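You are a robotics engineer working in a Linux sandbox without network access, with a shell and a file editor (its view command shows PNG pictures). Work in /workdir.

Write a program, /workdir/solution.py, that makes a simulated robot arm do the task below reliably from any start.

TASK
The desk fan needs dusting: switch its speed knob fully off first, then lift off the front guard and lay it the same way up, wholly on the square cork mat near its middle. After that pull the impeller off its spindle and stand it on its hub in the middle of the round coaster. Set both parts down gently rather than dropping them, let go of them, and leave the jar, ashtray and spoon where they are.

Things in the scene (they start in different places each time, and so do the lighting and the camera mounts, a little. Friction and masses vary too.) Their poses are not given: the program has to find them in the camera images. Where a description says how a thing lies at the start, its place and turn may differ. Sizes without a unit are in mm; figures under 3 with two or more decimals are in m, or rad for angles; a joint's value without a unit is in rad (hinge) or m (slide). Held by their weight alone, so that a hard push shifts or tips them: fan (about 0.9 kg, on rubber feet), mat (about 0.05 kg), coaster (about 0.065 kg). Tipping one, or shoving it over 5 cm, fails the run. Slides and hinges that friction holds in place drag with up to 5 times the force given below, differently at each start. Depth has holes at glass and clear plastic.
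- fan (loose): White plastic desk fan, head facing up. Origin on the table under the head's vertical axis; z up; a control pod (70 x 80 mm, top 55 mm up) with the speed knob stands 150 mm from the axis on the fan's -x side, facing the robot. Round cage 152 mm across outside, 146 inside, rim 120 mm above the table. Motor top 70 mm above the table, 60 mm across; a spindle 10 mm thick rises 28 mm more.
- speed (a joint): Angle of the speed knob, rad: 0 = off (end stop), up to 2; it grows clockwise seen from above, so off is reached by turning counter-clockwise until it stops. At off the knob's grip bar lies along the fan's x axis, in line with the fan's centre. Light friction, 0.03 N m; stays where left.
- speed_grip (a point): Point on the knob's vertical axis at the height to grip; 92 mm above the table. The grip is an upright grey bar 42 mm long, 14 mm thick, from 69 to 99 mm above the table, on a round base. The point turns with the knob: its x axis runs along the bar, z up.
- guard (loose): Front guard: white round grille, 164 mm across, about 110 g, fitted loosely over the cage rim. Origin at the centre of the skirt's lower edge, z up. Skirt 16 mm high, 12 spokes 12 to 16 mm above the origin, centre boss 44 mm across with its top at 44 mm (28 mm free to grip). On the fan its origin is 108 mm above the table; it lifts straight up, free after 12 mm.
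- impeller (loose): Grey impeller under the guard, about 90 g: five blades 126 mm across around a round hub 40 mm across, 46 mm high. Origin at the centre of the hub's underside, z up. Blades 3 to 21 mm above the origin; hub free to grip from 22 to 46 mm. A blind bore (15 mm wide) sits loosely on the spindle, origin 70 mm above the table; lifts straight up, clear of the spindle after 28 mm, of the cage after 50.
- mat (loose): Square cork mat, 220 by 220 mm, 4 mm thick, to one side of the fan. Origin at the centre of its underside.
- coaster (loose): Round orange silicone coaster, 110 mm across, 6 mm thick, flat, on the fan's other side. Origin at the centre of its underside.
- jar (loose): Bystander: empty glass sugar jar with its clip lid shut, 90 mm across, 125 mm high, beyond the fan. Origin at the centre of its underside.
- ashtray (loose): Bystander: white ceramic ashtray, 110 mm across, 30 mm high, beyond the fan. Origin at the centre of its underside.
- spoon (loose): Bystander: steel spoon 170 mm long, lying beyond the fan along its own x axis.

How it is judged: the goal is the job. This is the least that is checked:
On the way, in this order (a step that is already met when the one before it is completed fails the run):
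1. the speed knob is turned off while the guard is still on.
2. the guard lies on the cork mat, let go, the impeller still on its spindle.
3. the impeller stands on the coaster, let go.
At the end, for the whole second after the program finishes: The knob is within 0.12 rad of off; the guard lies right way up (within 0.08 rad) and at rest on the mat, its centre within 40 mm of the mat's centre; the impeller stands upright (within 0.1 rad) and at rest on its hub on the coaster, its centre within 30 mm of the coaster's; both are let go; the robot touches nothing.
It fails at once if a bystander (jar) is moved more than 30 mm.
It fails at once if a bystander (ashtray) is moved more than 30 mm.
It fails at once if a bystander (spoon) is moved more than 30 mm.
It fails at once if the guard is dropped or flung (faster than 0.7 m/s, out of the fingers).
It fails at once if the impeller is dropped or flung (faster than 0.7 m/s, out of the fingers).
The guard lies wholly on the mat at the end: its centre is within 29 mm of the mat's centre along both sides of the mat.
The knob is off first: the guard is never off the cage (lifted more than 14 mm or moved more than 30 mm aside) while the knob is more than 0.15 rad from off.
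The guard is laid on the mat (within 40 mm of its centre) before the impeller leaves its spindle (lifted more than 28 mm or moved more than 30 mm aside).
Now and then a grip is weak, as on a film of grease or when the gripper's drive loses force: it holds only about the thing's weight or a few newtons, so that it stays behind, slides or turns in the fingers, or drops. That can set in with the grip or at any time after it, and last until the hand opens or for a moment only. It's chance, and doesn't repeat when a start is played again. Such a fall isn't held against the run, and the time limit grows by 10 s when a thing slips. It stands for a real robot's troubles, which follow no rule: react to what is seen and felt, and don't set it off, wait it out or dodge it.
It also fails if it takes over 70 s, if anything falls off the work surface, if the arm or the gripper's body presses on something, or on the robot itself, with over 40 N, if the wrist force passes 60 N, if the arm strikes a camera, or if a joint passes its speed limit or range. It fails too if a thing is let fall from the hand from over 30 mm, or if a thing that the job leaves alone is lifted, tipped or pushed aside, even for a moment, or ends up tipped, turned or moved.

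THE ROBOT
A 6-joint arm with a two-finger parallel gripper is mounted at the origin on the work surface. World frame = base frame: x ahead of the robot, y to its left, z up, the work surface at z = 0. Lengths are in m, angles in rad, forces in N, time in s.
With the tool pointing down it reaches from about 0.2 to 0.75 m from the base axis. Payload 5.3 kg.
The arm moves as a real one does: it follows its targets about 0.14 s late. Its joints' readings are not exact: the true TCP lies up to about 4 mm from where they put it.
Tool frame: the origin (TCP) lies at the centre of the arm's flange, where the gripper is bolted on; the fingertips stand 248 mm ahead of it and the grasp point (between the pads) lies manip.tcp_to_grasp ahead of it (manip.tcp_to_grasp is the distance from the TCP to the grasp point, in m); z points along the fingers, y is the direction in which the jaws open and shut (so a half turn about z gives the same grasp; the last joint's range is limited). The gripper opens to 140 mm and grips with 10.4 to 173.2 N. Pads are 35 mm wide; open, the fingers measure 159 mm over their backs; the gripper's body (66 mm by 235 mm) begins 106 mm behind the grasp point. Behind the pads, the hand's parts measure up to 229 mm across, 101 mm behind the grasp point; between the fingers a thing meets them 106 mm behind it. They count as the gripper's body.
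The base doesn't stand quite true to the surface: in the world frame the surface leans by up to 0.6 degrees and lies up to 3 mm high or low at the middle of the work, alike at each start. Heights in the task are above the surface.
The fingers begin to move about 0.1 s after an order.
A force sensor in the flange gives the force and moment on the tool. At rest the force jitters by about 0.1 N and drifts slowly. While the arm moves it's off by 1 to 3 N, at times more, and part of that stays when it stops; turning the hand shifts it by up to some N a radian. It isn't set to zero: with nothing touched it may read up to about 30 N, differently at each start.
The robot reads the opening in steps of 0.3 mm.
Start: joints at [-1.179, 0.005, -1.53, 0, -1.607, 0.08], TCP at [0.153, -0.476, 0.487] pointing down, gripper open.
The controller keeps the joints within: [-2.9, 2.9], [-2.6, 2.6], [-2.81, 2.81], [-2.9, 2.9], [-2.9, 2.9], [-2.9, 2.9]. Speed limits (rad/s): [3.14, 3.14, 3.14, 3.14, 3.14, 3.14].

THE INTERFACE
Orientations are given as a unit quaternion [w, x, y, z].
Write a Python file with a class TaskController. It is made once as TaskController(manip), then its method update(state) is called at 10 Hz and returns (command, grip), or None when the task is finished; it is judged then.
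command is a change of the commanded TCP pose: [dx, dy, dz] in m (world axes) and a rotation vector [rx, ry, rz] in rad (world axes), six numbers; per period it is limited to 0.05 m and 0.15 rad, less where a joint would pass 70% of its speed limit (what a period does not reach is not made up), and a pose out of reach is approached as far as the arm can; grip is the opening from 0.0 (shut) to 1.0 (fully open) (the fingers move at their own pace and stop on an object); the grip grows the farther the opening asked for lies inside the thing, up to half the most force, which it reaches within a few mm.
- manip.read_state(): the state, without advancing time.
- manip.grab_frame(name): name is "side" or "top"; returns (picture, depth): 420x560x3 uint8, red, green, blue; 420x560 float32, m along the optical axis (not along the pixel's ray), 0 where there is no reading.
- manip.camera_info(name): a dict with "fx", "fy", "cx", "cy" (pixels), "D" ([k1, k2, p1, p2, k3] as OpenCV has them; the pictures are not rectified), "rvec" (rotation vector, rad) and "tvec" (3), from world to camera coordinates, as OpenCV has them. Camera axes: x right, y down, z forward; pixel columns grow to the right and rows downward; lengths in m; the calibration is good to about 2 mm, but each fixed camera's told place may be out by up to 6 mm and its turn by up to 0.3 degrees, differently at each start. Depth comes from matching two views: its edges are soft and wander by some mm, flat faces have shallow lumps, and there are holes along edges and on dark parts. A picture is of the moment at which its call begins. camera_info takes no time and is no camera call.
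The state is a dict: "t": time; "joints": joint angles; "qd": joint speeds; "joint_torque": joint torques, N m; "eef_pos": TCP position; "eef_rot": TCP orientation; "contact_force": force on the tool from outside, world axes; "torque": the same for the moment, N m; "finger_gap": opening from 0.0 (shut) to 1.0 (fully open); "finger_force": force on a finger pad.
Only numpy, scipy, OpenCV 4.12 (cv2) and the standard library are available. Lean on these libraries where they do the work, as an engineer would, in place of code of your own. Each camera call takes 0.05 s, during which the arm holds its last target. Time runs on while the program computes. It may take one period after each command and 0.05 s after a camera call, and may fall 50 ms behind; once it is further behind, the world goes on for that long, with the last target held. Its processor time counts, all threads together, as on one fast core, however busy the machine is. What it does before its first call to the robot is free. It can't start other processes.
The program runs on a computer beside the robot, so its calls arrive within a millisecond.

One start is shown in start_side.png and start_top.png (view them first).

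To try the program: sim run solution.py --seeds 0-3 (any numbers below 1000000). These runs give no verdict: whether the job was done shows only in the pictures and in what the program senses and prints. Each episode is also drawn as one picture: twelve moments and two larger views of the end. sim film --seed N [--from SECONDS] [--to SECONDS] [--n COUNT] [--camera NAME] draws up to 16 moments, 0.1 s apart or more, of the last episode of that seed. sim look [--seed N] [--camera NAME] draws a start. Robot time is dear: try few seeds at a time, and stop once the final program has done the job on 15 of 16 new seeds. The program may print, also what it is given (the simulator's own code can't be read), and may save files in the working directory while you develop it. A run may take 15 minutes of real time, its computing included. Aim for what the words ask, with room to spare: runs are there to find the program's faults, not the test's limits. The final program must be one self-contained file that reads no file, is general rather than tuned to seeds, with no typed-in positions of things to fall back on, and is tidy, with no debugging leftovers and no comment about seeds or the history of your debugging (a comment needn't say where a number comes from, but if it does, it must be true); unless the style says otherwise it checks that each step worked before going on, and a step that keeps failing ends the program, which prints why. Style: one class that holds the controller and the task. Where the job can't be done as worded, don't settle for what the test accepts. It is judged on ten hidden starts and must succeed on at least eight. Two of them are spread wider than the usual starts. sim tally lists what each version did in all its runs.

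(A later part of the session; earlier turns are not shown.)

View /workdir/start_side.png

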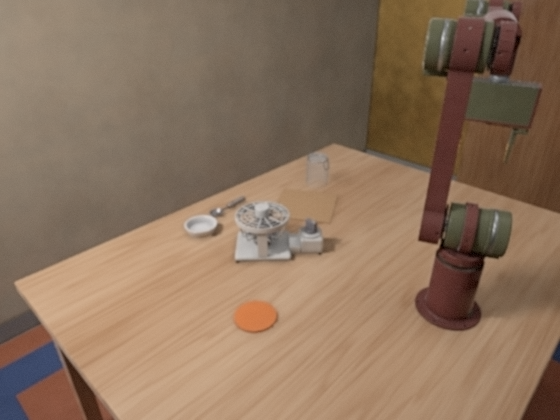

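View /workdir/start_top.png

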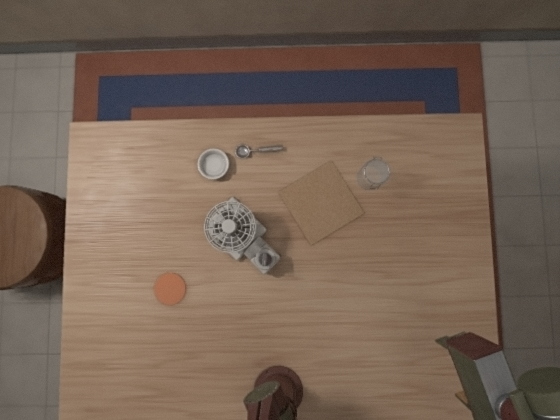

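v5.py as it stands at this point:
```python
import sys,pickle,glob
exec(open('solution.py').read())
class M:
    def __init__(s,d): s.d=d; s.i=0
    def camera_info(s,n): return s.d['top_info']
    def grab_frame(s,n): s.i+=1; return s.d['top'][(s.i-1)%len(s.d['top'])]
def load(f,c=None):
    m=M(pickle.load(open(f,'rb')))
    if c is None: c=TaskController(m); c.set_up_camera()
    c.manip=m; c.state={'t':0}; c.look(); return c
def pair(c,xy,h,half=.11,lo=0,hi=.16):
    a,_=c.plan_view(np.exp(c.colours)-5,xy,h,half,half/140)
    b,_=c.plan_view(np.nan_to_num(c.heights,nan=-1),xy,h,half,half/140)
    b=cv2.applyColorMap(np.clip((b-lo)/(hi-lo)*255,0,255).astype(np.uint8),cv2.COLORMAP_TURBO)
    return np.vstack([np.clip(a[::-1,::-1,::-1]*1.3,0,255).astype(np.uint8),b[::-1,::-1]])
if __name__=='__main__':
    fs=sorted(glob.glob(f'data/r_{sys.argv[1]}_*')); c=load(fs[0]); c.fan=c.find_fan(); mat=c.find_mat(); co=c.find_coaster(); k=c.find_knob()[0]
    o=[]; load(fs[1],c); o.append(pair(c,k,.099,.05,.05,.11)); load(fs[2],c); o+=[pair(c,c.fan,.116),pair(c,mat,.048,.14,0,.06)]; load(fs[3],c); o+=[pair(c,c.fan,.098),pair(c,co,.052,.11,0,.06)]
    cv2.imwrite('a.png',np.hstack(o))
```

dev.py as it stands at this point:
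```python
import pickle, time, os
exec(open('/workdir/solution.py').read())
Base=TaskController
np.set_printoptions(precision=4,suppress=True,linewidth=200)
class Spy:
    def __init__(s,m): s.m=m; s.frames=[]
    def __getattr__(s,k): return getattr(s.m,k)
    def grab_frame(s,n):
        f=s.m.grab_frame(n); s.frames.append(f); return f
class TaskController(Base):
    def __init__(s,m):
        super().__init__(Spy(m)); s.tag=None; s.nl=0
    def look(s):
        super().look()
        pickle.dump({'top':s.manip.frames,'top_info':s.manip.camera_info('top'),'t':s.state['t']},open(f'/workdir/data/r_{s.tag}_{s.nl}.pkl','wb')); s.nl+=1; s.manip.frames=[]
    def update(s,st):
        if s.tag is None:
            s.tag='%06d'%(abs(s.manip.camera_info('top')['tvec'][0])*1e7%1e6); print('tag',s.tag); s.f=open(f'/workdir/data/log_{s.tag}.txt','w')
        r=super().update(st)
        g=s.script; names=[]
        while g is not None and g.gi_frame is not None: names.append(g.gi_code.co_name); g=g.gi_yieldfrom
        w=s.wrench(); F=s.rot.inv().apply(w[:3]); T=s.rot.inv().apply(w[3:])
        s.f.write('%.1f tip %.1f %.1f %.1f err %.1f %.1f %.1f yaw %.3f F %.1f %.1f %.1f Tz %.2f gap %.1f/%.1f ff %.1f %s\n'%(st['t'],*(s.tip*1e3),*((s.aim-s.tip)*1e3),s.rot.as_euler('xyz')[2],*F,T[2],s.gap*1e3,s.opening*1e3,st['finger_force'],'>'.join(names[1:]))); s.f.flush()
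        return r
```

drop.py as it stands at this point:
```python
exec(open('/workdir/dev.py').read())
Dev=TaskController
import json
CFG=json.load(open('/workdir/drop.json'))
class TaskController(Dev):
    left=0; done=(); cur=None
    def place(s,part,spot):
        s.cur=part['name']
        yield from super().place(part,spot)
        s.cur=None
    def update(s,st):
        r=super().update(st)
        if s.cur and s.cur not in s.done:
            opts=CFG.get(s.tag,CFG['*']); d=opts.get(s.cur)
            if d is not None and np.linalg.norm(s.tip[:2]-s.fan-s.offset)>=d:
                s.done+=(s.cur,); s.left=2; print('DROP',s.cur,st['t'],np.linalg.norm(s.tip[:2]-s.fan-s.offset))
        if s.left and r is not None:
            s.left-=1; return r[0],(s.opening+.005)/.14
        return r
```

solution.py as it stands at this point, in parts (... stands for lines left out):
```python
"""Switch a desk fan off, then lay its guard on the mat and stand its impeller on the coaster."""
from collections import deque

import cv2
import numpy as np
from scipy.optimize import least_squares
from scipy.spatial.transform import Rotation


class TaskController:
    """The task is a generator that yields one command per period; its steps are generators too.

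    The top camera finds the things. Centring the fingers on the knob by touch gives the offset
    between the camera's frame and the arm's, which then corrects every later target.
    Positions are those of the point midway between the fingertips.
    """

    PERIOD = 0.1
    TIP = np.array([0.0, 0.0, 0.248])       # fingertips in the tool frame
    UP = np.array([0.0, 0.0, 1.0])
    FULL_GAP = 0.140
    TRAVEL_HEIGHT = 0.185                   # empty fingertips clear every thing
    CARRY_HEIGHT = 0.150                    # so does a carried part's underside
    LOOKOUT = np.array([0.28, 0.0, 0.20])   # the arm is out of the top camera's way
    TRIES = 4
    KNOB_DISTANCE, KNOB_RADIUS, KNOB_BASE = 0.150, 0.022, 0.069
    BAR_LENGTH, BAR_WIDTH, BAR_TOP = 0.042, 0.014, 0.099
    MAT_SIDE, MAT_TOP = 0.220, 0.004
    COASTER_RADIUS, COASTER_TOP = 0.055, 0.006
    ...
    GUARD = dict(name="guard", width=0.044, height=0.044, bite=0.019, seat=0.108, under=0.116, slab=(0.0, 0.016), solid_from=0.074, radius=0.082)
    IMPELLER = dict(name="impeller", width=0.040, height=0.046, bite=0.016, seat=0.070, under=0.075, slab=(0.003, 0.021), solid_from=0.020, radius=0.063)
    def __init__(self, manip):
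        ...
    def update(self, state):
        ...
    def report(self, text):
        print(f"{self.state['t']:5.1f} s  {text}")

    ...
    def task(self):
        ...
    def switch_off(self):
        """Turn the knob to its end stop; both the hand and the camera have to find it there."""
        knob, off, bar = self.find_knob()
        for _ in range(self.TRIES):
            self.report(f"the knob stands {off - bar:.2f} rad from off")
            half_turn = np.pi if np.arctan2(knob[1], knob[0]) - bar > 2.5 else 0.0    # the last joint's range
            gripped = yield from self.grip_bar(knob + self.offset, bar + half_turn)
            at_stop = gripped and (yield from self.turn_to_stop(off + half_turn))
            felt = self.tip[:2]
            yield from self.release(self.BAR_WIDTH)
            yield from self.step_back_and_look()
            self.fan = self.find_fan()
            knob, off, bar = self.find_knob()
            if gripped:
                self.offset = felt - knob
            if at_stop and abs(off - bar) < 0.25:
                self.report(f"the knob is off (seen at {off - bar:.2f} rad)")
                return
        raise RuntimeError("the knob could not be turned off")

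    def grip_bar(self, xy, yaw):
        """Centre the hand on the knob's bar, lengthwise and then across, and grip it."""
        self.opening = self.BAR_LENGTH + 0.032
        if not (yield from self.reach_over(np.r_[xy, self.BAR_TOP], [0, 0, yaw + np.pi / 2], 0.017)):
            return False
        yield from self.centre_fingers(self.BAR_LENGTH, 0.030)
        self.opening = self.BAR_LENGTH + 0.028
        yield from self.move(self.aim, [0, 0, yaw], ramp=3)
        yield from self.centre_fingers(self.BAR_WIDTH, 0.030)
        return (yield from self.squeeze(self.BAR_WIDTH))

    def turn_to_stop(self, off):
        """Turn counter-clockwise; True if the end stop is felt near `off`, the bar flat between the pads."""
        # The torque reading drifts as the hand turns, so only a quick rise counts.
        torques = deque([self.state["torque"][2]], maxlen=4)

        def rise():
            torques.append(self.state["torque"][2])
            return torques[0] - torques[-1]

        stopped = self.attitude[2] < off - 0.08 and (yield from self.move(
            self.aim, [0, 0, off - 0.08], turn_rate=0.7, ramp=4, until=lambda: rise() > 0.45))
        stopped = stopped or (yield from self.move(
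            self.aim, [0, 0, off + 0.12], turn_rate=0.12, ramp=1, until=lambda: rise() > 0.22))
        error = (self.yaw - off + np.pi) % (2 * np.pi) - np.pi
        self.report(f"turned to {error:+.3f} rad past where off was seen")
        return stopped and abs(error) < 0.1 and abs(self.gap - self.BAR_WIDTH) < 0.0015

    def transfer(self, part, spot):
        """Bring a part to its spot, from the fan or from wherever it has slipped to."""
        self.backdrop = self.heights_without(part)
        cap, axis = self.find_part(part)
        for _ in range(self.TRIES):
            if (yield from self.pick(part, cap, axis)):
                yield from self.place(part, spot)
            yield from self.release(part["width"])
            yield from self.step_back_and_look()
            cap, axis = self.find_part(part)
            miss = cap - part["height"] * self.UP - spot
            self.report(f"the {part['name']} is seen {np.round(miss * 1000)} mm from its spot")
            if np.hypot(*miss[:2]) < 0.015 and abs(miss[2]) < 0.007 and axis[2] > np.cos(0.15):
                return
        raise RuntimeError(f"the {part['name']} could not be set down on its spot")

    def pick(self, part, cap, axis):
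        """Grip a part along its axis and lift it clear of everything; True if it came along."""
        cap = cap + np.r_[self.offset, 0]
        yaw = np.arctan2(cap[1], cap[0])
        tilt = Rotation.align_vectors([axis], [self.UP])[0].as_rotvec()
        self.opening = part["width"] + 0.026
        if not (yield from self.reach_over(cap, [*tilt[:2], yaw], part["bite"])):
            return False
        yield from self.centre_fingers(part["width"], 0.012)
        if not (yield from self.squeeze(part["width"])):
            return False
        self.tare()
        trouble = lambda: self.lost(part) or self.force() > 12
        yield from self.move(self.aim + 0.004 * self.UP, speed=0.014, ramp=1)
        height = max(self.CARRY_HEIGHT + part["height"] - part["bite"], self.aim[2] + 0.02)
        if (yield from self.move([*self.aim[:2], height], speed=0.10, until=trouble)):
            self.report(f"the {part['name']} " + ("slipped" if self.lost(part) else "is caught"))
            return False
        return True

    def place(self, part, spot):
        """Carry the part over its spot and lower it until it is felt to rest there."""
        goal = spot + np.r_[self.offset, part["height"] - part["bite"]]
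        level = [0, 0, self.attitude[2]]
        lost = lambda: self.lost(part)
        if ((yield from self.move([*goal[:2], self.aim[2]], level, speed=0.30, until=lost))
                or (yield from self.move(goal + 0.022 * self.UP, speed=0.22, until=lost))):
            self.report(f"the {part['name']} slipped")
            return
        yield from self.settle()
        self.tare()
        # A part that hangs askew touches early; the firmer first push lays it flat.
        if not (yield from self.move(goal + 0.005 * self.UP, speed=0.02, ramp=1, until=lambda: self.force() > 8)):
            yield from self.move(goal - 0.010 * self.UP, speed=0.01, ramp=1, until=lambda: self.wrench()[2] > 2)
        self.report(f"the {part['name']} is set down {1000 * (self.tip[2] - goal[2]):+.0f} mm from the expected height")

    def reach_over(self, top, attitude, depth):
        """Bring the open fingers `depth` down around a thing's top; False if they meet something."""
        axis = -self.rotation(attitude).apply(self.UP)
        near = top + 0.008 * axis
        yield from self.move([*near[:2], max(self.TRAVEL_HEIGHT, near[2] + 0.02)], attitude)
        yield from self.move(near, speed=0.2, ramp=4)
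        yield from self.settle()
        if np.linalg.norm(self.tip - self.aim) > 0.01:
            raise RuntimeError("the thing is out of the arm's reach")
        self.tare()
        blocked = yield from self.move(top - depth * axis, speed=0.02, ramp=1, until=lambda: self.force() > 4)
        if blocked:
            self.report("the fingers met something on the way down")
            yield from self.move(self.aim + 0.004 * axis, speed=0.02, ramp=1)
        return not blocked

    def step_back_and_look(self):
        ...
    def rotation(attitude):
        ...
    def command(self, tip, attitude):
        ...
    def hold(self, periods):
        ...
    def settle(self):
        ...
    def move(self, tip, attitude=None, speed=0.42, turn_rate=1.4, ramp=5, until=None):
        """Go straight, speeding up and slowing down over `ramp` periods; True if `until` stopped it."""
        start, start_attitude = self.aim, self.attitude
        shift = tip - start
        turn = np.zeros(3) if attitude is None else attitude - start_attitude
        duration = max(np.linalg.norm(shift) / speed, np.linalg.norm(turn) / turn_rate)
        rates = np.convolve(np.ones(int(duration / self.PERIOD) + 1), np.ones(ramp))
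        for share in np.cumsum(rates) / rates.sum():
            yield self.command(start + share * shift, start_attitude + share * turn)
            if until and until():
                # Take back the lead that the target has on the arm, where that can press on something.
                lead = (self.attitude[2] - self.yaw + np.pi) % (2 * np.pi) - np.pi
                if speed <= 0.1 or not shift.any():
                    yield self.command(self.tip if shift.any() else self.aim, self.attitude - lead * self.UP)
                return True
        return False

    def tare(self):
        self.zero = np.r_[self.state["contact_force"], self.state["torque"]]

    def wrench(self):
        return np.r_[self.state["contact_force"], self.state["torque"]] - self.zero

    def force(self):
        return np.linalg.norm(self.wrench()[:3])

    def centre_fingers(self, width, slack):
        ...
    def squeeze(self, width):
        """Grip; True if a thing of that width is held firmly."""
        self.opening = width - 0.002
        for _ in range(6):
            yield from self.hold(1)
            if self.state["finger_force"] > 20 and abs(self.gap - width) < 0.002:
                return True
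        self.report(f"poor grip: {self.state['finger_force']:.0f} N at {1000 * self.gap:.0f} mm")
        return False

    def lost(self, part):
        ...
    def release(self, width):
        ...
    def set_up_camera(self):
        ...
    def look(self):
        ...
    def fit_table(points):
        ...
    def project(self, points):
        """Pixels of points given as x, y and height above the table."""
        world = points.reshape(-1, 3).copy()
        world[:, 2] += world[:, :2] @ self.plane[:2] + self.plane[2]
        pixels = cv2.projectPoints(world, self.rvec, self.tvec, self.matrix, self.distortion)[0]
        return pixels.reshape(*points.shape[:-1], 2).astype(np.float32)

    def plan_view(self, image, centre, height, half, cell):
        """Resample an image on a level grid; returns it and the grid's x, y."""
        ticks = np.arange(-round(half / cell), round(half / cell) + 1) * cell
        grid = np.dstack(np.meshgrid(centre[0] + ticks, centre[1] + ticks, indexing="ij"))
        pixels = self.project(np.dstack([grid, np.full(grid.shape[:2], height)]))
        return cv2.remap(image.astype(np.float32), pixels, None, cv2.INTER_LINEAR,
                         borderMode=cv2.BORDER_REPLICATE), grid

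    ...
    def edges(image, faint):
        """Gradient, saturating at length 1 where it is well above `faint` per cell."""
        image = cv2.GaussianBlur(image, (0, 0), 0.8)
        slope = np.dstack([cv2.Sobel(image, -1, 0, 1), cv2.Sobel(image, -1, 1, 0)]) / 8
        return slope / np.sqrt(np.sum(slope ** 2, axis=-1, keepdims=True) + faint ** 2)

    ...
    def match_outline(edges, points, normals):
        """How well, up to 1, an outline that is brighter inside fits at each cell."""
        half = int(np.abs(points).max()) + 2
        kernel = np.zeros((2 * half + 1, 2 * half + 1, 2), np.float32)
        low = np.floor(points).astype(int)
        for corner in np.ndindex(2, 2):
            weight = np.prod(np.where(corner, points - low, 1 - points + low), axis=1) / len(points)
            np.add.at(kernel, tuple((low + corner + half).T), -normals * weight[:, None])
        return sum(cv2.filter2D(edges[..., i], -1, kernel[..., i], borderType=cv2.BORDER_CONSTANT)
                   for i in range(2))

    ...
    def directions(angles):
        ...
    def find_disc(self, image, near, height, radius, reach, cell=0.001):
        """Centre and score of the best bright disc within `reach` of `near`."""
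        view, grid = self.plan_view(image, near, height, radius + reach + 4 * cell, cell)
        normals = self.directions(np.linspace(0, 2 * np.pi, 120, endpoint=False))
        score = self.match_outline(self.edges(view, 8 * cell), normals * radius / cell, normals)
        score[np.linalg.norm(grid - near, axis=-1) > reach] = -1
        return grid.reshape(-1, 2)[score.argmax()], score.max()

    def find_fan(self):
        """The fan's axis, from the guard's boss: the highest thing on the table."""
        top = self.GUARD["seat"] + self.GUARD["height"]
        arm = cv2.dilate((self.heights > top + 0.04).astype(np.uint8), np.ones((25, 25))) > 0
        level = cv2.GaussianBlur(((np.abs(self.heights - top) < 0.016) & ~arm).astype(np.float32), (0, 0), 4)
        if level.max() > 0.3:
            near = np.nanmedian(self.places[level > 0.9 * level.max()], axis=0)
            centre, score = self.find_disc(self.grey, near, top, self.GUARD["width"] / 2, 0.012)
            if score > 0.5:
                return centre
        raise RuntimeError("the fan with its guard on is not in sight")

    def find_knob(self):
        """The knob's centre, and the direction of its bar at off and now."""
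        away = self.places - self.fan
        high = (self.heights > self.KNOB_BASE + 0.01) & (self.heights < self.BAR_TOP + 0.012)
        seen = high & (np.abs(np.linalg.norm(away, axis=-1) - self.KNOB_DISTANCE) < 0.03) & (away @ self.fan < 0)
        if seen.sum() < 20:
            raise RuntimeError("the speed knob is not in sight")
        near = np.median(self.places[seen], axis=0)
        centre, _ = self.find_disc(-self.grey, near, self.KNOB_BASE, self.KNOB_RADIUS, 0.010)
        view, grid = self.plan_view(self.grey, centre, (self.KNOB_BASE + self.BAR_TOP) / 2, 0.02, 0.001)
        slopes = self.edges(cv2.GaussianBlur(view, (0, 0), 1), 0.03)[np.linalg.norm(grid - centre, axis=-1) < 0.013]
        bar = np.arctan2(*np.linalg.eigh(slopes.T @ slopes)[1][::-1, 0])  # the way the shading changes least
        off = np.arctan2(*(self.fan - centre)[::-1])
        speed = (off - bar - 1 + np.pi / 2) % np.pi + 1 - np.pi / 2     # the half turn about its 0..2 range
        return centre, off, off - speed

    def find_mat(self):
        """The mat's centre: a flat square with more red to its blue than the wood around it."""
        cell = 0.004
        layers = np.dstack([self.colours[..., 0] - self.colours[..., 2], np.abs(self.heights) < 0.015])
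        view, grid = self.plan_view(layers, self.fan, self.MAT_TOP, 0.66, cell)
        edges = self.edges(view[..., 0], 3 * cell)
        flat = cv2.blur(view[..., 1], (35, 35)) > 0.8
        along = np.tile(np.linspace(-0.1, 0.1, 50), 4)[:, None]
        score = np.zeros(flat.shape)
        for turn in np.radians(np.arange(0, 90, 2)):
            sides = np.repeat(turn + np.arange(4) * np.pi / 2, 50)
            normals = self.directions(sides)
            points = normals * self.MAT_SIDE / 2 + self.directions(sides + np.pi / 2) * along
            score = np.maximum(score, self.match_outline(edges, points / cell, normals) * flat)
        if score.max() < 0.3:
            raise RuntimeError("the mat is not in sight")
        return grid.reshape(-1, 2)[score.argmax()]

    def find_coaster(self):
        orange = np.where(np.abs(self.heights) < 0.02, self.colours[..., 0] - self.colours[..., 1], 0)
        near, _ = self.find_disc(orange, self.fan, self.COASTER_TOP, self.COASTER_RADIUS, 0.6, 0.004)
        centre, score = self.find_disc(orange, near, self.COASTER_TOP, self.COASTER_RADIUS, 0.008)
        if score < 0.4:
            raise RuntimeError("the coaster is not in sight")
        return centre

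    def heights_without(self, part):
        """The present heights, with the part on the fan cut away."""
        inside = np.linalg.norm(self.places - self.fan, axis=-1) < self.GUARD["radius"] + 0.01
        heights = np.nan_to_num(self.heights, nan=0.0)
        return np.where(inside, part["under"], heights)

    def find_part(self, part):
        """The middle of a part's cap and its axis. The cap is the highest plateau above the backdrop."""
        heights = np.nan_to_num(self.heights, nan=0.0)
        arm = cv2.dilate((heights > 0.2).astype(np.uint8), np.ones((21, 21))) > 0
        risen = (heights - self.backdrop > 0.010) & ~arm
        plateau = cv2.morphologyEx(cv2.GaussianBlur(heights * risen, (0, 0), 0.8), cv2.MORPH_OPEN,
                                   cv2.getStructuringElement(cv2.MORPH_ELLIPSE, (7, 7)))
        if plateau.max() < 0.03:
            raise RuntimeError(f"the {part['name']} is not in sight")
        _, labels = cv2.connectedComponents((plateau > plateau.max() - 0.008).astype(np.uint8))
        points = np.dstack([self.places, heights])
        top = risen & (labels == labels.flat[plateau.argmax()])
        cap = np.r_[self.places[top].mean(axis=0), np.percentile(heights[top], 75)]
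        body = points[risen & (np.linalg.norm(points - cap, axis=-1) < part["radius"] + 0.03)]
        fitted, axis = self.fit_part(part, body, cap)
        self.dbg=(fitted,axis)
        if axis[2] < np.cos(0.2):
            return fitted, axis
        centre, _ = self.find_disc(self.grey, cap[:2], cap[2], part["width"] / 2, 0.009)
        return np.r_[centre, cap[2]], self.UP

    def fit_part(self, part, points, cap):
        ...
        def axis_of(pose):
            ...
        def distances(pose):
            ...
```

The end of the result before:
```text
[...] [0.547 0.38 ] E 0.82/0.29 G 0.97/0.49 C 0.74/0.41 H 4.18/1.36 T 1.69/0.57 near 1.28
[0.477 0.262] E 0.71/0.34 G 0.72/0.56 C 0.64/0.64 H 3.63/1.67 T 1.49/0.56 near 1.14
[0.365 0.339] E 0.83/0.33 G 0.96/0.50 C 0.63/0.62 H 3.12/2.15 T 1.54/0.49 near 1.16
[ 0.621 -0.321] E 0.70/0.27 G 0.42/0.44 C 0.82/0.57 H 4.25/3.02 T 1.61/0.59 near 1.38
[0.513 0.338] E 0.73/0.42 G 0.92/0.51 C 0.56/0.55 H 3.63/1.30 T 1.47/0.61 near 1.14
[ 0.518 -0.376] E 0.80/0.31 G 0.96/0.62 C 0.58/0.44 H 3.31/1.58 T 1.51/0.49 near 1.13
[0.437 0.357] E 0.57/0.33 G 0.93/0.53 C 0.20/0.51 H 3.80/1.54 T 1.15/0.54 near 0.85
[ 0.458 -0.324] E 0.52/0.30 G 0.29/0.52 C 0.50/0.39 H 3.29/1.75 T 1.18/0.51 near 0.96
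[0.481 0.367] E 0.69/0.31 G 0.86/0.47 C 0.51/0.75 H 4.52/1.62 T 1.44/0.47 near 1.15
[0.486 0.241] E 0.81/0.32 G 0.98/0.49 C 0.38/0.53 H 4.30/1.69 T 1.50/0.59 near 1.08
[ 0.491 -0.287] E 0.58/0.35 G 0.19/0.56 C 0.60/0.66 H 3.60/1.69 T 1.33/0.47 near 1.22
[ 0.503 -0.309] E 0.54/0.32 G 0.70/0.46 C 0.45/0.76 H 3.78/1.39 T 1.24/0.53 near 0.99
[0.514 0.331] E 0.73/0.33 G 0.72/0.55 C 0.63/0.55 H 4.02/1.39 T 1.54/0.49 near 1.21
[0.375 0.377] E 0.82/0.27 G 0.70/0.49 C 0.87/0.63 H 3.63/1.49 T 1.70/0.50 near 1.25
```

```bash
cd /workdir; cat > solution.py <<'E'
"""Switch a desk fan off, then lay its guard on the mat and stand its impeller on the coaster."""
from collections import deque

import cv2
import numpy as np
from scipy.optimize import least_squares
from scipy.spatial.transform import Rotation


class TaskController:
    """The task is a generator that yields one command per period; its steps are generators too.

    The top camera finds the things and checks every step. Centring the fingers on the knob by
    touch gives the offset between the camera's frame and the arm's, which corrects every later
    target. The hand's position is that of the point midway between the fingertips, and its
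    attitude is [tilt about x, tilt about y, yaw] from pointing straight down.
    """

    PERIOD = 0.1
    UP = np.array([0.0, 0.0, 1.0])
    TIP = 0.248 * UP                        # the fingertips in the tool frame
    FULL_GAP = 0.140
    TRAVEL_HEIGHT = 0.185                   # empty fingertips clear every thing
    CARRY_HEIGHT = 0.150                    # a carried part's underside clears the fan and the jar
    LOOKOUT = np.array([0.28, 0.0, 0.20])   # here the arm is out of the top camera's way
    TRIES = 4

    KNOB_DISTANCE, KNOB_RADIUS, KNOB_BASE = 0.150, 0.022, 0.069
    BAR_LENGTH, BAR_WIDTH, BAR_TOP = 0.042, 0.014, 0.099
    MAT_SIDE, MAT_TOP = 0.220, 0.004
    COASTER_RADIUS, COASTER_TOP = 0.055, 0.006

    # Each part is a round cap (boss, hub) on a wider body (skirt, blades).
    #   width, height: of the cap; its top is measured from the part's underside
    #   bite:          how far the fingertips reach down the cap
    #   body_r/body_z: the ranges of radius and height in which the depth camera sees the body
    #   seat:          height of the underside on the fan
    #   below:         height on the fan under which nothing is taken for the part
    #   level_within:  this near the fan's axis the part can only lie level
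    GUARD = dict(name="guard", width=0.044, height=0.044, bite=0.019, body_r=(0.074, 0.082),
                 body_z=(0.0, 0.016), seat=0.108, below=0.116, level_within=0.060)
    IMPELLER = dict(name="impeller", width=0.040, height=0.046, bite=0.016, body_r=(0.020, 0.063),
                    body_z=(0.003, 0.021), seat=0.070, below=0.075, level_within=0.009)

    def __init__(self, manip):
        cv2.setNumThreads(1)
        self.manip = manip
        self.plane = None
        self.offset = np.zeros(3)
        self.opening = self.FULL_GAP
        self.script = self.task()

    def update(self, state):
        self.state = state
        self.rot = Rotation.from_quat(np.roll(state["eef_rot"], -1))
        self.tip = state["eef_pos"] + self.rot.apply(self.TIP)
        self.yaw = self.rot.as_euler("xyz")[2]
        self.gap = state["finger_gap"] * self.FULL_GAP
        try:
            return next(self.script, None)
        except RuntimeError as reason:
            self.report(f"giving up: {reason}")
            return None

    def report(self, text):
        print(f"{self.state['t']:5.1f} s  {text}")

    # ---------------------------------------------------------------- task

    def task(self):
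        self.aim, self.aim_rot = self.tip, self.rot
        self.attitude = self.yaw * self.UP
        self.tare()
        self.set_up_camera()
        self.look()
        self.fan = self.find_fan()
        coaster = self.find_coaster()
        mat = self.find_mat(coaster)
        yield from self.switch_off()
        yield from self.transfer(self.GUARD, np.r_[mat, self.MAT_TOP])
        yield from self.transfer(self.IMPELLER, np.r_[coaster, self.COASTER_TOP])
        self.report("done")

    def switch_off(self):
        """Turn the knob to its end stop; both the hand and the camera have to find it there."""
        knob, off, bar = self.find_knob()
        for _ in range(self.TRIES):
            self.report(f"the knob stands {off - bar:.2f} rad from off")
            # Half a turn gives the same grasp and keeps the last joint within its range.
            half_turn = np.pi if np.arctan2(knob[1], knob[0]) - bar > 2.5 else 0.0
            gripped = yield from self.grip_bar(np.r_[knob, self.BAR_TOP] + self.offset, bar + half_turn)
            at_stop = gripped and (yield from self.turn_to_stop(off + half_turn))
            felt = self.tip[:2]
            yield from self.release(self.BAR_WIDTH)
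            yield from self.step_back_and_look()
            self.fan = self.find_fan()
            knob, off, bar = self.find_knob()
            if gripped:
                self.offset = np.r_[felt - knob, 0.0]
            if at_stop and abs(off - bar) < 0.25:
                self.report(f"the knob is at its stop, seen {off - bar:+.2f} rad from off")
                return
        raise RuntimeError("the knob could not be turned off")

    def grip_bar(self, top, yaw):
        """Centre the hand on the knob's bar, lengthwise and then across, and grip it."""
        self.opening = self.BAR_LENGTH + 0.032
        if not (yield from self.reach_around(top, (yaw + np.pi / 2) * self.UP, 0.017)):
            return False
        yield from self.centre_fingers(self.BAR_LENGTH, 0.030)
        self.opening = self.BAR_LENGTH + 0.028
        yield from self.move(self.aim, yaw * self.UP, ramp=3)
        yield from self.centre_fingers(self.BAR_WIDTH, 0.030)
        return (yield from self.squeeze(self.BAR_WIDTH))

    def turn_to_stop(self, off):
        """Turn counter-clockwise; True if the stop is felt near `off` with the bar flat between the pads."""
        torques = deque([self.state["torque"][2]], maxlen=4)

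        def rise():
            """The torque reading drifts as the hand turns, so only a quick rise counts."""
            torques.append(self.state["torque"][2])
            return torques[0] - torques[-1]

        stopped = False
        if self.attitude[2] < off - 0.08:
            stopped = yield from self.move(self.aim, (off - 0.08) * self.UP, turn_rate=0.7, ramp=4,
                                           until=lambda: rise() > 0.45)
        if not stopped:
            stopped = yield from self.move(self.aim, (off + 0.12) * self.UP, turn_rate=0.12, ramp=1,
                                           until=lambda: rise() > 0.22)
        past = self.wrap(self.yaw - off, 2 * np.pi)
        yield self.command(self.aim, (off + past) * self.UP)
        self.report(f"{'a' if stopped else 'no'} stop is felt {past:+.2f} rad from where off was seen")
        return stopped and abs(past) < 0.1 and abs(self.gap - self.BAR_WIDTH) < 0.0015

    def transfer(self, part, spot):
        """Bring a part to its spot, from the fan or from wherever it has slipped to."""
        backdrop = self.heights_without(part)
        cap, axis = self.find_part(part, backdrop)
        for _ in range(self.TRIES):
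            if (yield from self.pick(part, cap + self.offset, axis)):
                yield from self.place(part, spot + self.offset)
            yield from self.release(part["width"])
            yield from self.step_back_and_look()
            cap, axis = self.find_part(part, backdrop)
            miss = cap - part["height"] * axis - spot
            self.report(f"the {part['name']} is seen {np.round(1000 * miss)} mm from its spot, "
                        f"tilted {np.arccos(axis[2]):.1f} rad")
            if np.hypot(*miss[:2]) < 0.015 and abs(miss[2]) < 0.007 and axis[2] > 0.99:
                return
        raise RuntimeError(f"the {part['name']} could not be set down on its spot")

    def pick(self, part, cap, axis):
        """Grip a part along its axis and lift it clear of everything; True if it came along."""
        lean = np.hypot(*axis[:2])
        attitude = np.arctan2(cap[1], cap[0]) * self.UP
        if lean > 0:                        # tilt the hand about the jaws' line, which stays level
            attitude[:2] = np.array([-axis[1], axis[0]]) / lean * np.arccos(axis[2])
            attitude[2] += self.wrap(np.arctan2(axis[1], axis[0]) - attitude[2], np.pi)
        self.opening = part["width"] + 0.026
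        if not (yield from self.reach_around(cap, attitude, part["bite"])):
            return False
        yield from self.centre_fingers(part["width"], 0.020 if lean > 0 else 0.010)
        if not (yield from self.squeeze(part["width"])):
            return False

        self.tare()
        start = self.aim
        height = self.CARRY_HEIGHT + part["height"] - part["bite"] + lean * part["body_r"][1]
        yield from self.move(start + 0.004 * self.UP, speed=0.014, ramp=1)
        if not (yield from self.move(np.r_[start[:2], max(height, start[2] + 0.02)], speed=0.10,
                                     until=lambda: self.lost(part) or self.force() > 7)):
            return True
        if self.lost(part):
            self.report(f"the {part['name']} slipped")
        else:
            self.report(f"the {part['name']} is caught; lowering it again")
            yield from self.move(start, speed=0.03, ramp=2, until=lambda: self.wrench()[2] > 4)
        return False

    def place(self, part, spot):
        """Carry the part over its spot and lower it until it is felt to rest there."""
        goal = spot + (part["height"] - part["bite"]) * self.UP
        level = self.attitude * self.UP
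        for waypoint, speed in ((np.r_[goal[:2], self.aim[2]], 0.30), (goal + 0.022 * self.UP, 0.22)):
            if (yield from self.move(waypoint, level, speed=speed, turn_rate=0.9, until=lambda: self.lost(part))):
                self.report(f"the {part['name']} slipped")
                return
        yield from self.settle()
        self.tare()
        # A part that hangs askew touches early; the firmer first push lays it flat.
        if not (yield from self.move(goal + 0.007 * self.UP, speed=0.02, ramp=1, until=lambda: self.force() > 8)):
            yield from self.move(goal - 0.010 * self.UP, speed=0.01, ramp=1, until=lambda: self.wrench()[2] > 2)
        self.report(f"the {part['name']} is set down {1000 * (self.tip[2] - goal[2]):+.0f} mm from the expected height")

    def reach_around(self, top, attitude, depth):
        """Bring the open fingers `depth` down around a thing's top; False if they meet something."""
        axis = -self.rotation(attitude).apply(self.UP)
        near = top + 0.008 * axis
        yield from self.move(np.r_[near[:2], max(self.TRAVEL_HEIGHT, near[2] + 0.02)], attitude,
                             turn_rate=0.9 if attitude[:2].any() else 1.4)
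        yield from self.move(near, speed=0.2, ramp=4)
        yield from self.settle()
        if np.linalg.norm(self.tip - self.aim) > 0.01:
            raise RuntimeError("the arm cannot reach the thing")
        self.tare()
        if (yield from self.move(top - depth * axis, speed=0.02, ramp=1, until=lambda: self.force() > 4)):
            self.report("the fingers met something on the way down")
            yield from self.move(near, speed=0.04, ramp=2)
            return False
        return True

    def step_back_and_look(self):
        height = max(self.TRAVEL_HEIGHT, self.aim[2] + 0.03)
        yield from self.move(np.r_[self.aim[:2], height], speed=0.3, ramp=4)
        yield from self.move(np.r_[self.LOOKOUT[:2], max(height, self.LOOKOUT[2])], np.zeros(3),
                             turn_rate=0.9 if self.attitude[:2].any() else 1.4)
        self.look()

    # ---------------------------------------------------------------- motion and touch

    @staticmethod
    def wrap(angle, period):
        return (angle + period / 2) % period - period / 2

    @staticmethod
    def rotation(attitude):
        return Rotation.from_rotvec([*attitude[:2], 0]) * Rotation.from_euler("xz", [np.pi, attitude[2]])

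    def command(self, tip, attitude):
        """The command that takes the hand's target to this pose."""
        rot = self.rotation(attitude)
        shift = (tip - rot.apply(self.TIP)) - (self.aim - self.aim_rot.apply(self.TIP))
        turn = (rot * self.aim_rot.inv()).as_rotvec()
        self.aim, self.aim_rot, self.attitude = tip, rot, attitude
        return np.r_[shift, turn], self.opening / self.FULL_GAP

    def hold(self, periods):
        for _ in range(periods):
            yield self.command(self.aim, self.attitude)

    def settle(self):
        yield from self.hold(2)
        for _ in range(6):
            if np.abs(self.state["qd"]).max() < 0.012:
                break
            yield from self.hold(1)

    def move(self, tip, attitude=None, speed=0.42, turn_rate=1.4, ramp=5, until=None):
        """Go straight, speeding up and slowing down over `ramp` periods; True if `until` stopped it."""
        start, start_attitude = self.aim, self.attitude
        shift = tip - start
        turn = np.zeros(3) if attitude is None else attitude - start_attitude
        sweep = np.linalg.norm(shift) + self.TIP[2] * np.linalg.norm(turn[:2])      # bounds the flange's path
        duration = max(sweep / speed, np.linalg.norm(turn) / turn_rate)
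        rates = np.convolve(np.ones(int(duration / self.PERIOD) + 1), np.ones(ramp))
        for share in np.cumsum(rates) / rates.sum():
            yield self.command(start + share * shift, start_attitude + share * turn)
            if until and until():
                if shift.any() and np.linalg.norm(self.aim - self.tip) < 0.03:
                    yield self.command(self.tip, self.attitude)     # take back the target's lead on the arm
                return True
        return False

    def tare(self):
        self.zero = np.array(self.state["contact_force"])

    def wrench(self):
        return self.state["contact_force"] - self.zero

    def force(self):
        return np.linalg.norm(self.wrench())

    def centre_fingers(self, width, slack):
        """Close slowly on a thing; if one finger touches first, move the hand by half the gap left."""
        self.opening = width + slack
        yield from self.settle()
        yield from self.hold(1)
        self.tare()
        jaw = self.aim_rot.apply([0, 1, 0])
        while self.opening > width - 0.001 and self.state["finger_force"] < 4:
            self.opening -= 0.0015
            yield from self.hold(1)
            push = self.wrench() @ jaw
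            if abs(push) > 1.3:
                self.opening = self.gap + 0.002
                shift = np.sign(push) * max(self.gap - width, 0) / 2
                yield from self.move(self.aim + shift * jaw, speed=0.03, ramp=2)
                yield from self.settle()
                return

    def squeeze(self, width):
        """Grip, and grip afresh if that feels weak; True if a thing of this width is held firmly."""
        for _ in range(2):
            self.opening = width - 0.002
            yield from self.hold(1)
            for _ in range(5):
                yield from self.hold(1)
                if self.state["finger_force"] > 20 and abs(self.gap - width) < 0.002:
                    return True
            self.report(f"poor grip: {self.state['finger_force']:.0f} N at {1000 * self.gap:.0f} mm")
            yield from self.release(width)
        return False

    def lost(self, part):
        return self.state["finger_force"] < 1 and self.gap < part["width"] - 0.0012

    def release(self, width):
        self.opening = max(width + 0.024, self.opening)
        yield from self.hold(3)

    # ---------------------------------------------------------------- camera

    def set_up_camera(self):
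        info = self.manip.camera_info("top")
        self.matrix = np.array([[info["fx"], 0, info["cx"]], [0, info["fy"], info["cy"]], [0, 0, 1]])
        self.distortion, self.rvec, self.tvec = (np.asarray(info[k], float) for k in ("D", "rvec", "tvec"))
        to_camera = cv2.Rodrigues(self.rvec)[0]
        self.eye = -to_camera.T @ self.tvec
        pixels = np.dstack(np.meshgrid(np.arange(560.0), np.arange(420.0)))
        flat = cv2.undistortPoints(pixels.reshape(-1, 1, 2), self.matrix, self.distortion)
        self.rays = np.dstack([flat.reshape(pixels.shape), np.ones(pixels.shape[:2])]) @ to_camera

    def look(self):
        """Average a few frames into each pixel's log colour, place and height above the table."""
        pictures, depths = zip(*(self.manip.grab_frame("top") for _ in range(4)))
        readings = np.count_nonzero(depths, axis=0)
        depth = np.where(readings > 0, np.sum(depths, axis=0) / np.maximum(readings, 1), np.nan)
        cloud = self.eye + self.rays * depth[..., None]
        if self.plane is None:
            self.plane = self.fit_table(cloud[::3, ::3].reshape(-1, 3))
        self.places = cloud[..., :2]
        self.heights = cloud[..., 2] - self.places @ self.plane[:2] - self.plane[2]
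        self.colours = np.log(np.mean(pictures, axis=0, dtype=np.float32) + 5)
        self.grey = self.colours.mean(axis=-1)
        self.arm = cv2.dilate((self.heights > 0.2).astype(np.uint8), np.ones((21, 21))) > 0

    @staticmethod
    def fit_table(points):
        points = points[(np.abs(points[:, 2]) < 0.03) & (np.hypot(*points[:, :2].T) < 0.85)]
        terms = np.c_[points[:, :2], np.ones(len(points))]
        keep = np.ones(len(points), bool)
        for tolerance in (0.010, 0.005, 0.004, 0.004):
            plane = np.linalg.lstsq(terms[keep], points[keep, 2], rcond=None)[0]
            keep = np.abs(terms @ plane - points[:, 2]) < tolerance
        return plane

    def project(self, points):
        """Pixels of points given as x, y and height above the table."""
        world = points.reshape(-1, 3).copy()
        world[:, 2] += world[:, :2] @ self.plane[:2] + self.plane[2]
        pixels = cv2.projectPoints(world, self.rvec, self.tvec, self.matrix, self.distortion)[0]
        return pixels.reshape(*points.shape[:-1], 2).astype(np.float32)

    def plan_view(self, image, centre, height, half, cell):
        """Resample an image on a level grid; returns it and the grid's x, y."""
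        ticks = np.arange(-round(half / cell), round(half / cell) + 1) * cell
        grid = np.dstack(np.meshgrid(centre[0] + ticks, centre[1] + ticks, indexing="ij"))
        pixels = self.project(np.dstack([grid, np.full(grid.shape[:2], height)]))
        return cv2.remap(image.astype(np.float32), pixels, None, cv2.INTER_LINEAR), grid

    @staticmethod
    def edges(image, faint):
        """Gradient, saturating at length 1 where it is well above `faint` per cell."""
        image = cv2.GaussianBlur(image, (0, 0), 0.8)
        slope = np.dstack([cv2.Sobel(image, -1, 0, 1), cv2.Sobel(image, -1, 1, 0)]) / 8
        return slope / np.sqrt(np.sum(slope ** 2, axis=-1, keepdims=True) + faint ** 2)

    @staticmethod
    def match_outline(edges, points, normals):
        """How well, up to 1, an outline that is brighter inside fits at each cell."""
        half = int(np.abs(points).max()) + 2
        kernel = np.zeros((2 * half + 1, 2 * half + 1, 2), np.float32)
        low = np.floor(points).astype(int)
        for corner in np.ndindex(2, 2):
            weight = np.prod(np.where(corner, points - low, 1 - points + low), axis=1) / len(points)
            np.add.at(kernel, tuple((low + corner + half).T), -normals * weight[:, None])
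        return sum(cv2.filter2D(edges[..., i], -1, kernel[..., i], borderType=cv2.BORDER_CONSTANT)
                   for i in range(2))

    @staticmethod
    def directions(angles):
        return np.stack([np.cos(angles), np.sin(angles)], axis=-1)

    def find_disc(self, image, near, height, radius, reach):
        """Centre and score of the best bright disc within `reach` of `near`."""
        cell = 0.001
        view, grid = self.plan_view(image, near, height, radius + reach + 4 * cell, cell)
        normals = self.directions(np.linspace(0, 2 * np.pi, 120, endpoint=False))
        score = self.match_outline(self.edges(view, 0.008), normals * radius / cell, normals)
        score[np.linalg.norm(grid - near, axis=-1) > reach] = -1
        return grid.reshape(-1, 2)[score.argmax()], score.max()

    # ---------------------------------------------------------------- finding the things

    def find_fan(self):
        """The fan's axis, from the guard's boss: the highest thing on the table."""
        top = self.GUARD["seat"] + self.GUARD["height"]
        level = (np.abs(self.heights - top) < 0.016) & ~self.arm
        level = cv2.GaussianBlur(level.astype(np.float32), (0, 0), 4)
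        if level.max() > 0.3:
            near = np.nanmedian(self.places[level > 0.9 * level.max()], axis=0)
            centre, score = self.find_disc(self.grey, near, top, self.GUARD["width"] / 2, 0.012)
            if score > 0.5:
                return centre
        raise RuntimeError("the fan with its guard on is not in sight")

    def find_knob(self):
        """The knob's centre, and the direction of its bar at off and now."""
        away = self.places - self.fan
        seen = ((self.heights > self.KNOB_BASE + 0.01) & (self.heights < self.BAR_TOP + 0.012) & ~self.arm
                & (np.abs(np.linalg.norm(away, axis=-1) - self.KNOB_DISTANCE) < 0.03) & (away @ self.fan < 0))
        if seen.sum() < 15:
            raise RuntimeError("the speed knob is not in sight")
        near = np.median(self.places[seen], axis=0)
        centre, _ = self.find_disc(-self.grey, near, self.KNOB_BASE, self.KNOB_RADIUS, 0.012)
        view, grid = self.plan_view(self.grey, centre, (self.KNOB_BASE + self.BAR_TOP) / 2, 0.02, 0.001)
        slopes = self.edges(cv2.GaussianBlur(view, (0, 0), 1), 0.03)[np.linalg.norm(grid - centre, axis=-1) < 0.013]
        bar = np.arctan2(*np.linalg.eigh(slopes.T @ slopes)[1][::-1, 0])    # the way the shading changes least
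        off = np.arctan2(*(self.fan - centre)[::-1])
        speed = 1 + self.wrap(off - bar - 1, np.pi)                         # the knob's range is 0 to 2
        return centre, off, off - speed

    def find_coaster(self):
        """The coaster's centre: the most orange patch on the table, then its round edge."""
        orange = self.colours[..., 0] - self.colours[..., 1]
        flat = (np.abs(self.heights) < 0.02) & ~self.arm
        patch = cv2.GaussianBlur(orange * flat, (0, 0), 6)
        near = np.nanmedian(self.places[patch > 0.97 * patch.max()], axis=0)
        centre, score = self.find_disc(orange, near, self.COASTER_TOP, self.COASTER_RADIUS, 0.03)
        if score < 0.4:
            raise RuntimeError("the coaster is not in sight")
        return centre

    def find_mat(self, coaster):
        """The mat's centre. It is much like the wood, so three faint signs are added up: a square
        edge in hue, one in brightness, and its thickness averaged over its area."""
        cell = 0.004
        bare = cv2.erode((np.abs(self.heights) < 0.013).astype(np.uint8), np.ones((5, 5)))
        layers = np.dstack([self.colours[..., 0] - self.colours[..., 2], self.grey, np.nan_to_num(self.heights), bare])
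        view, grid = self.plan_view(layers, self.fan, self.MAT_TOP, 0.62, cell)
        hue, grey, heights, bare = cv2.split(view)
        bare = ((bare > 0.99) & (np.linalg.norm(grid - coaster, axis=-1) > self.COASTER_RADIUS + 0.01)).astype(np.float32)

        hue, grey = (self.edges(layer, 0.012) * bare[..., None] for layer in (hue, grey))
        along = np.tile(np.linspace(-0.1, 0.1, 50), 4)[:, None]
        score = np.zeros(bare.shape)
        for turn in np.radians(np.arange(0, 90, 3)):
            sides = np.repeat(turn + np.arange(4) * np.pi / 2, 50)
            normals = self.directions(sides)
            points = (normals * self.MAT_SIDE / 2 + self.directions(sides + np.pi / 2) * along) / cell
            score = np.maximum(score, self.match_outline(hue, points, normals)
                               + 0.5 * np.abs(self.match_outline(grey, points, normals)))

        def mean_height(window):
            window = (window / window.sum()).astype(np.float32)
            total, share = (cv2.filter2D(x, -1, window, borderType=cv2.BORDER_CONSTANT) for x in (heights * bare, bare))
            return total / np.maximum(share, 1e-3), share

        radius = np.hypot(*np.mgrid[-48:49, -48:49]) * cell
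        inside, share = mean_height(radius < 0.105)
        around, _ = mean_height((radius > 0.135) & (radius < 0.19))
        score = (score + 0.6 * np.minimum((inside - around) / self.MAT_TOP, 1)) * (share > 0.7)
        if score.max() < 0.7:
            raise RuntimeError("the mat is not in sight")
        return grid.reshape(-1, 2)[score.argmax()]

    def heights_without(self, part):
        """The present heights, with the part on the fan cut away."""
        fan = np.zeros(self.heights.shape, np.uint8)
        ring = self.fan + (self.GUARD["body_r"][1] + 0.005) * self.directions(np.linspace(0, 2 * np.pi, 36))
        cv2.fillConvexPoly(fan, self.project(np.c_[ring, np.full(36, self.GUARD["below"])]).astype(np.int32), 1)
        return np.where(fan, part["below"], self.heights)

    def find_part(self, part, backdrop):
        """The middle of a part's cap, and its axis. The cap is the highest plateau above the backdrop."""
        risen = (self.heights - backdrop > 0.010) & ~self.arm
        plateau = cv2.morphologyEx(cv2.GaussianBlur(np.where(risen, self.heights, 0), (0, 0), 0.8),
                                   cv2.MORPH_OPEN, cv2.getStructuringElement(cv2.MORPH_ELLIPSE, (7, 7)))
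        if plateau.max() < 0.03:
            raise RuntimeError(f"the {part['name']} is not in sight")
        _, labels = cv2.connectedComponents((plateau > plateau.max() - 0.008).astype(np.uint8))
        top = risen & (labels == labels.flat[plateau.argmax()])
        near, height = self.places[top].mean(axis=0), np.percentile(self.heights[top], 75)

        over_fan = np.linalg.norm(near - self.fan) < part["level_within"]
        on_table = height < part["height"] + 0.014
        if not (over_fan or on_table):
            points = np.dstack([self.places, self.heights])[risen]
            cap = np.r_[near, height]
            cap, axis = self.fit_part(part, points[np.linalg.norm(points - cap, axis=1) < part["body_r"][1] + 0.03], cap)
            if axis[2] < np.cos(1.15):
                raise RuntimeError(f"the {part['name']} lies too steeply to be gripped from above")
            if axis[2] < np.cos(0.15):
                return cap, axis
        if over_fan and abs(height - part["seat"] - part["height"]) < 0.005:
            height = part["seat"] + part["height"]
        centre, score = self.find_disc(self.grey, near, height, part["width"] / 2, 0.008)
        return np.r_[centre if score > 0.5 else near, height], self.UP

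    def fit_part(self, part, points, cap):
        """Fit a part's shape to the points, starting from several tilts; returns its cap and axis."""
        def axis_of(pose):
            return Rotation.from_rotvec([*pose[3:], 0]).apply(self.UP)

        def distances(pose):
            axis = axis_of(pose)
            along = (points - pose[:3]) @ axis
            r = np.linalg.norm(points - pose[:3] - np.outer(along, axis), axis=1)
            z = along + part["height"]
            to_top = np.hypot(np.maximum(r - part["width"] / 2, 0), along)
            to_wall = np.hypot(r - part["width"] / 2, z - np.clip(z, part["body_z"][1], part["height"]))
            to_body = np.hypot(r - np.clip(r, *part["body_r"]), z - np.clip(z, *part["body_z"]))
            return np.minimum.reduce([to_top, to_wall, to_body])

        tilts = [np.zeros(2), *0.7 * self.directions(np.arange(6) * np.pi / 3)]
        fits = [least_squares(distances, np.r_[cap, tilt], loss="arctan", f_scale=0.004,
                              x_scale=[1, 1, 1, 20, 20], max_nfev=20) for tilt in tilts]
        pose = min(fits, key=lambda fit: fit.cost).x
        return pose[:3], axis_of(pose)
E
sed -i 's/self\.wrench()/self.push()/g; s/def wrench(self)/def push(self)/' solution.py
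sed -i "s/w=s.wrench(); F=s.rot.inv().apply(w\[:3\]); T=s.rot.inv().apply(w\[3:\])/F=s.rot.inv().apply(s.push()); T=s.rot.inv().apply(st['torque'])/" dev.py
sed -i 's/s.fan-s.offset/s.fan-s.offset[:2]/g' drop.py
python3 - <<'E'
from v5 import *
import time
np.set_printoptions(precision=3,suppress=True)
for f in sorted(glob.glob('data/p_*')):
    t=time.process_time(); c=load(f); c.fan=c.find_fan(); co=c.find_coaster(); m=c.find_mat(co); k=c.find_knob()
    o=c.colours[...,0]-c.colours[...,1]; p=cv2.GaussianBlur(o*((abs(c.heights)<.02)&~c.arm),(0,0),6)
    print(c.fan,co,m,'%.2f'%(k[1]-k[2]),'orange %.2f/%.2f'%(p.max(),p[np.linalg.norm(c.places-co,axis=-1)>.08].max()),'%.2f'%(time.process_time()-t))
E
echo '{"*":{"guard":0.01},"134172":{"guard":0.04},"130325":{"impeller":0.05},"144425":{"impeller":0.01}}' > drop.json; rm data/r_*; sim run drop.py --seeds 2-5
```

```text
[ 0.593 -0.008] [0.567 0.287] [ 0.497 -0.28 ] 1.10 orange 0.40/0.30 0.66
[0.587 0.087] [0.427 0.388] [ 0.631 -0.185] 1.14 orange 0.39/0.27 0.66
[0.631 0.052] [ 0.572 -0.228] [0.547 0.38 ] 1.23 orange 0.44/0.25 0.65
[0.625 0.006] [ 0.565 -0.367] [0.477 0.262] 1.06 orange 0.45/0.25 0.63
[0.581 0.071] [ 0.594 -0.218] [0.365 0.339] 0.99 orange 0.47/0.27 0.59
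[0.669 0.035] [0.49  0.308] [ 0.621 -0.317] 0.86 orange 0.46/0.22 0.62
[0.601 0.102] [ 0.491 -0.244] [0.513 0.338] 0.75 orange 0.41/0.25 0.59
[ 0.574 -0.044] [0.372 0.269] [ 0.518 -0.376] 1.21 orange 0.37/0.25 0.60
[0.613 0.137] [ 0.649 -0.191] [0.437 0.357] 0.64 orange 0.43/0.27 0.65
[ 0.578 -0.044] [0.409 0.296] [ 0.454 -0.328] 1.13 orange 0.44/0.27 0.65
[0.697 0.079] [ 0.644 -0.216] [0.481 0.367] 1.04 orange 0.45/0.26 0.62
[ 0.566 -0.039] [ 0.553 -0.346] [0.486 0.241] 1.20 orange 0.49/0.27 0.60
[0.627 0.021] [0.564 0.275] [ 0.491 -0.287] 0.69 orange 0.41/0.26 0.61
[0.715 0.011] [0.653 0.303] [ 0.503 -0.309] 0.99 orange 0.35/0.23 0.60
[0.586 0.023] [ 0.45 -0.33] [0.514 0.331] 0.77 orange 0.44/0.24 0.62
[0.563 0.085] [ 0.514 -0.225] [0.375 0.377] 1.08 orange 0.46/0.23 0.60
seed 2: ran (57.72 s, 0.82 s of it while the program computed)
  peaks (forces smoothed over 0.04 s; joint_speed as a share of its limit): {'wrist_N': 6.92, 'joint_speed': 0.42}
  printed:
    tag 355930
      0.0 s  the knob stands 1.14 rad from off
     14.8 s  a stop is felt +0.02 rad from where off was seen
     16.7 s  the knob is at its stop, seen +0.04 rad from off
    DROP guard 23.4 0.012201477088704607
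     23.8 s  the guard slipped
     25.8 s  the guard is seen [-37. 179.  62.] mm from its spot, tilted 1.0 rad
     39.8 s  the guard is set down +7 mm from the expected height
     42.5 s  the guard is seen [ 1. -2. -2.] mm from its spot, tilted 0.0 rad
     53.7 s  the impeller is set down -1 mm from the expected height
     56.2 s  the impeller is seen [ 1. -1. -2.] mm from its spot, tilted 0.0 rad
     56.2 s  done
seed 3: ran (59.79 s, 0.79 s of it while the program computed)
  peaks (forces smoothed over 0.04 s; joint_speed as a share of its limit): {'wrist_N': 9.08, 'joint_speed': 0.42}
  printed:
    tag 134172
      0.0 s  the knob stands 1.23 rad from off
     15.1 s  a stop is felt +0.01 rad from where off was seen
     17.0 s  the knob is at its stop, seen -0.00 rad from off
    DROP guard 23.5667 0.05093170949620911
     24.0 s  the guard slipped
     26.2 s  the guard is seen [  63. -229.   54.] mm from its spot, tilted 0.9 rad
     42.0 s  the guard is set down -8 mm from the expected height
     45.0 s  the guard is seen [ 2. -1.  0.] mm from its spot, tilted 0.0 rad
     55.9 s  the impeller is set down +2 mm from the expected height
     58.3 s  the impeller is seen [ 0.  1. -1.] mm from its spot, tilted 0.0 rad
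     58.3 s  done
seed 4: ran (58.88 s, 0.68 s of it while the program computed)
  peaks (forces smoothed over 0.04 s; joint_speed as a share of its limit): {'wrist_N': 16.68, 'joint_speed': 0.42}
  printed:
    tag 130325
      0.0 s  the knob stands 0.99 rad from off
     14.8 s  a stop is felt +0.02 rad from where off was seen
     16.7 s  the knob is at its stop, seen +0.06 rad from off
     27.5 s  the guard is set down -0 mm from the expected height
     30.0 s  the guard is seen [ 3. -0. -2.] mm from its spot, tilted 0.0 rad
    DROP impeller 36.875 0.05155482461116453
     37.3 s  the impeller slipped
     39.4 s  the impeller is seen [-26. 133. -12.] mm from its spot, tilted 0.0 rad
     42.8 s  the fingers met something on the way down
     45.4 s  the impeller is seen [-26. 129. -11.] mm from its spot, tilted 0.0 rad
     48.8 s  the fingers met something on the way down
     51.4 s  the impeller is seen [-30. 132. -11.] mm from its spot, tilted 0.0 rad
     54.8 s  the fingers met something on the way down
     57.4 s  the impeller is seen [-29. 134. -10.] mm from its spot, tilted 0.0 rad
     57.4 s  giving up: the impeller could not be set down on its spot
seed 5: ran (57.17 s, 0.77 s of it while the program computed)
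  peaks (forces smoothed over 0.04 s; joint_speed as a share of its limit): {'wrist_N': 10.76, 'joint_speed': 0.56}
  printed:
    tag 144425
      0.0 s  the knob stands 0.86 rad from off
     14.8 s  a stop is felt +0.01 rad from where off was seen
     16.8 s  the knob is at its stop, seen +0.06 rad from off
     27.6 s  the guard is set down +2 mm from the expected height
     30.4 s  the guard is seen [-0.  0. -1.] mm from its spot, tilted 0.0 rad
    DROP impeller 37.2667 0.011427924962703426
     37.7 s  the impeller slipped
     39.8 s  the impeller is seen [ 156. -230.   97.] mm from its spot, tilted 0.7 rad
     53.3 s  the impeller is set down +3 mm from the expected height
     55.7 s  the impeller is seen [3. 6. 0.] mm from its spot, tilted 0.0 rad
     55.7 s  done
seed 2 drawn, picture: /workdir/pics/film_30_2.png
seed 3 drawn, picture: /workdir/pics/film_30_3.png
seed 4 drawn, picture: /workdir/pics/film_30_4.png
seed 5 drawn, picture: /workdir/pics/film_30_5.png
4 run
```

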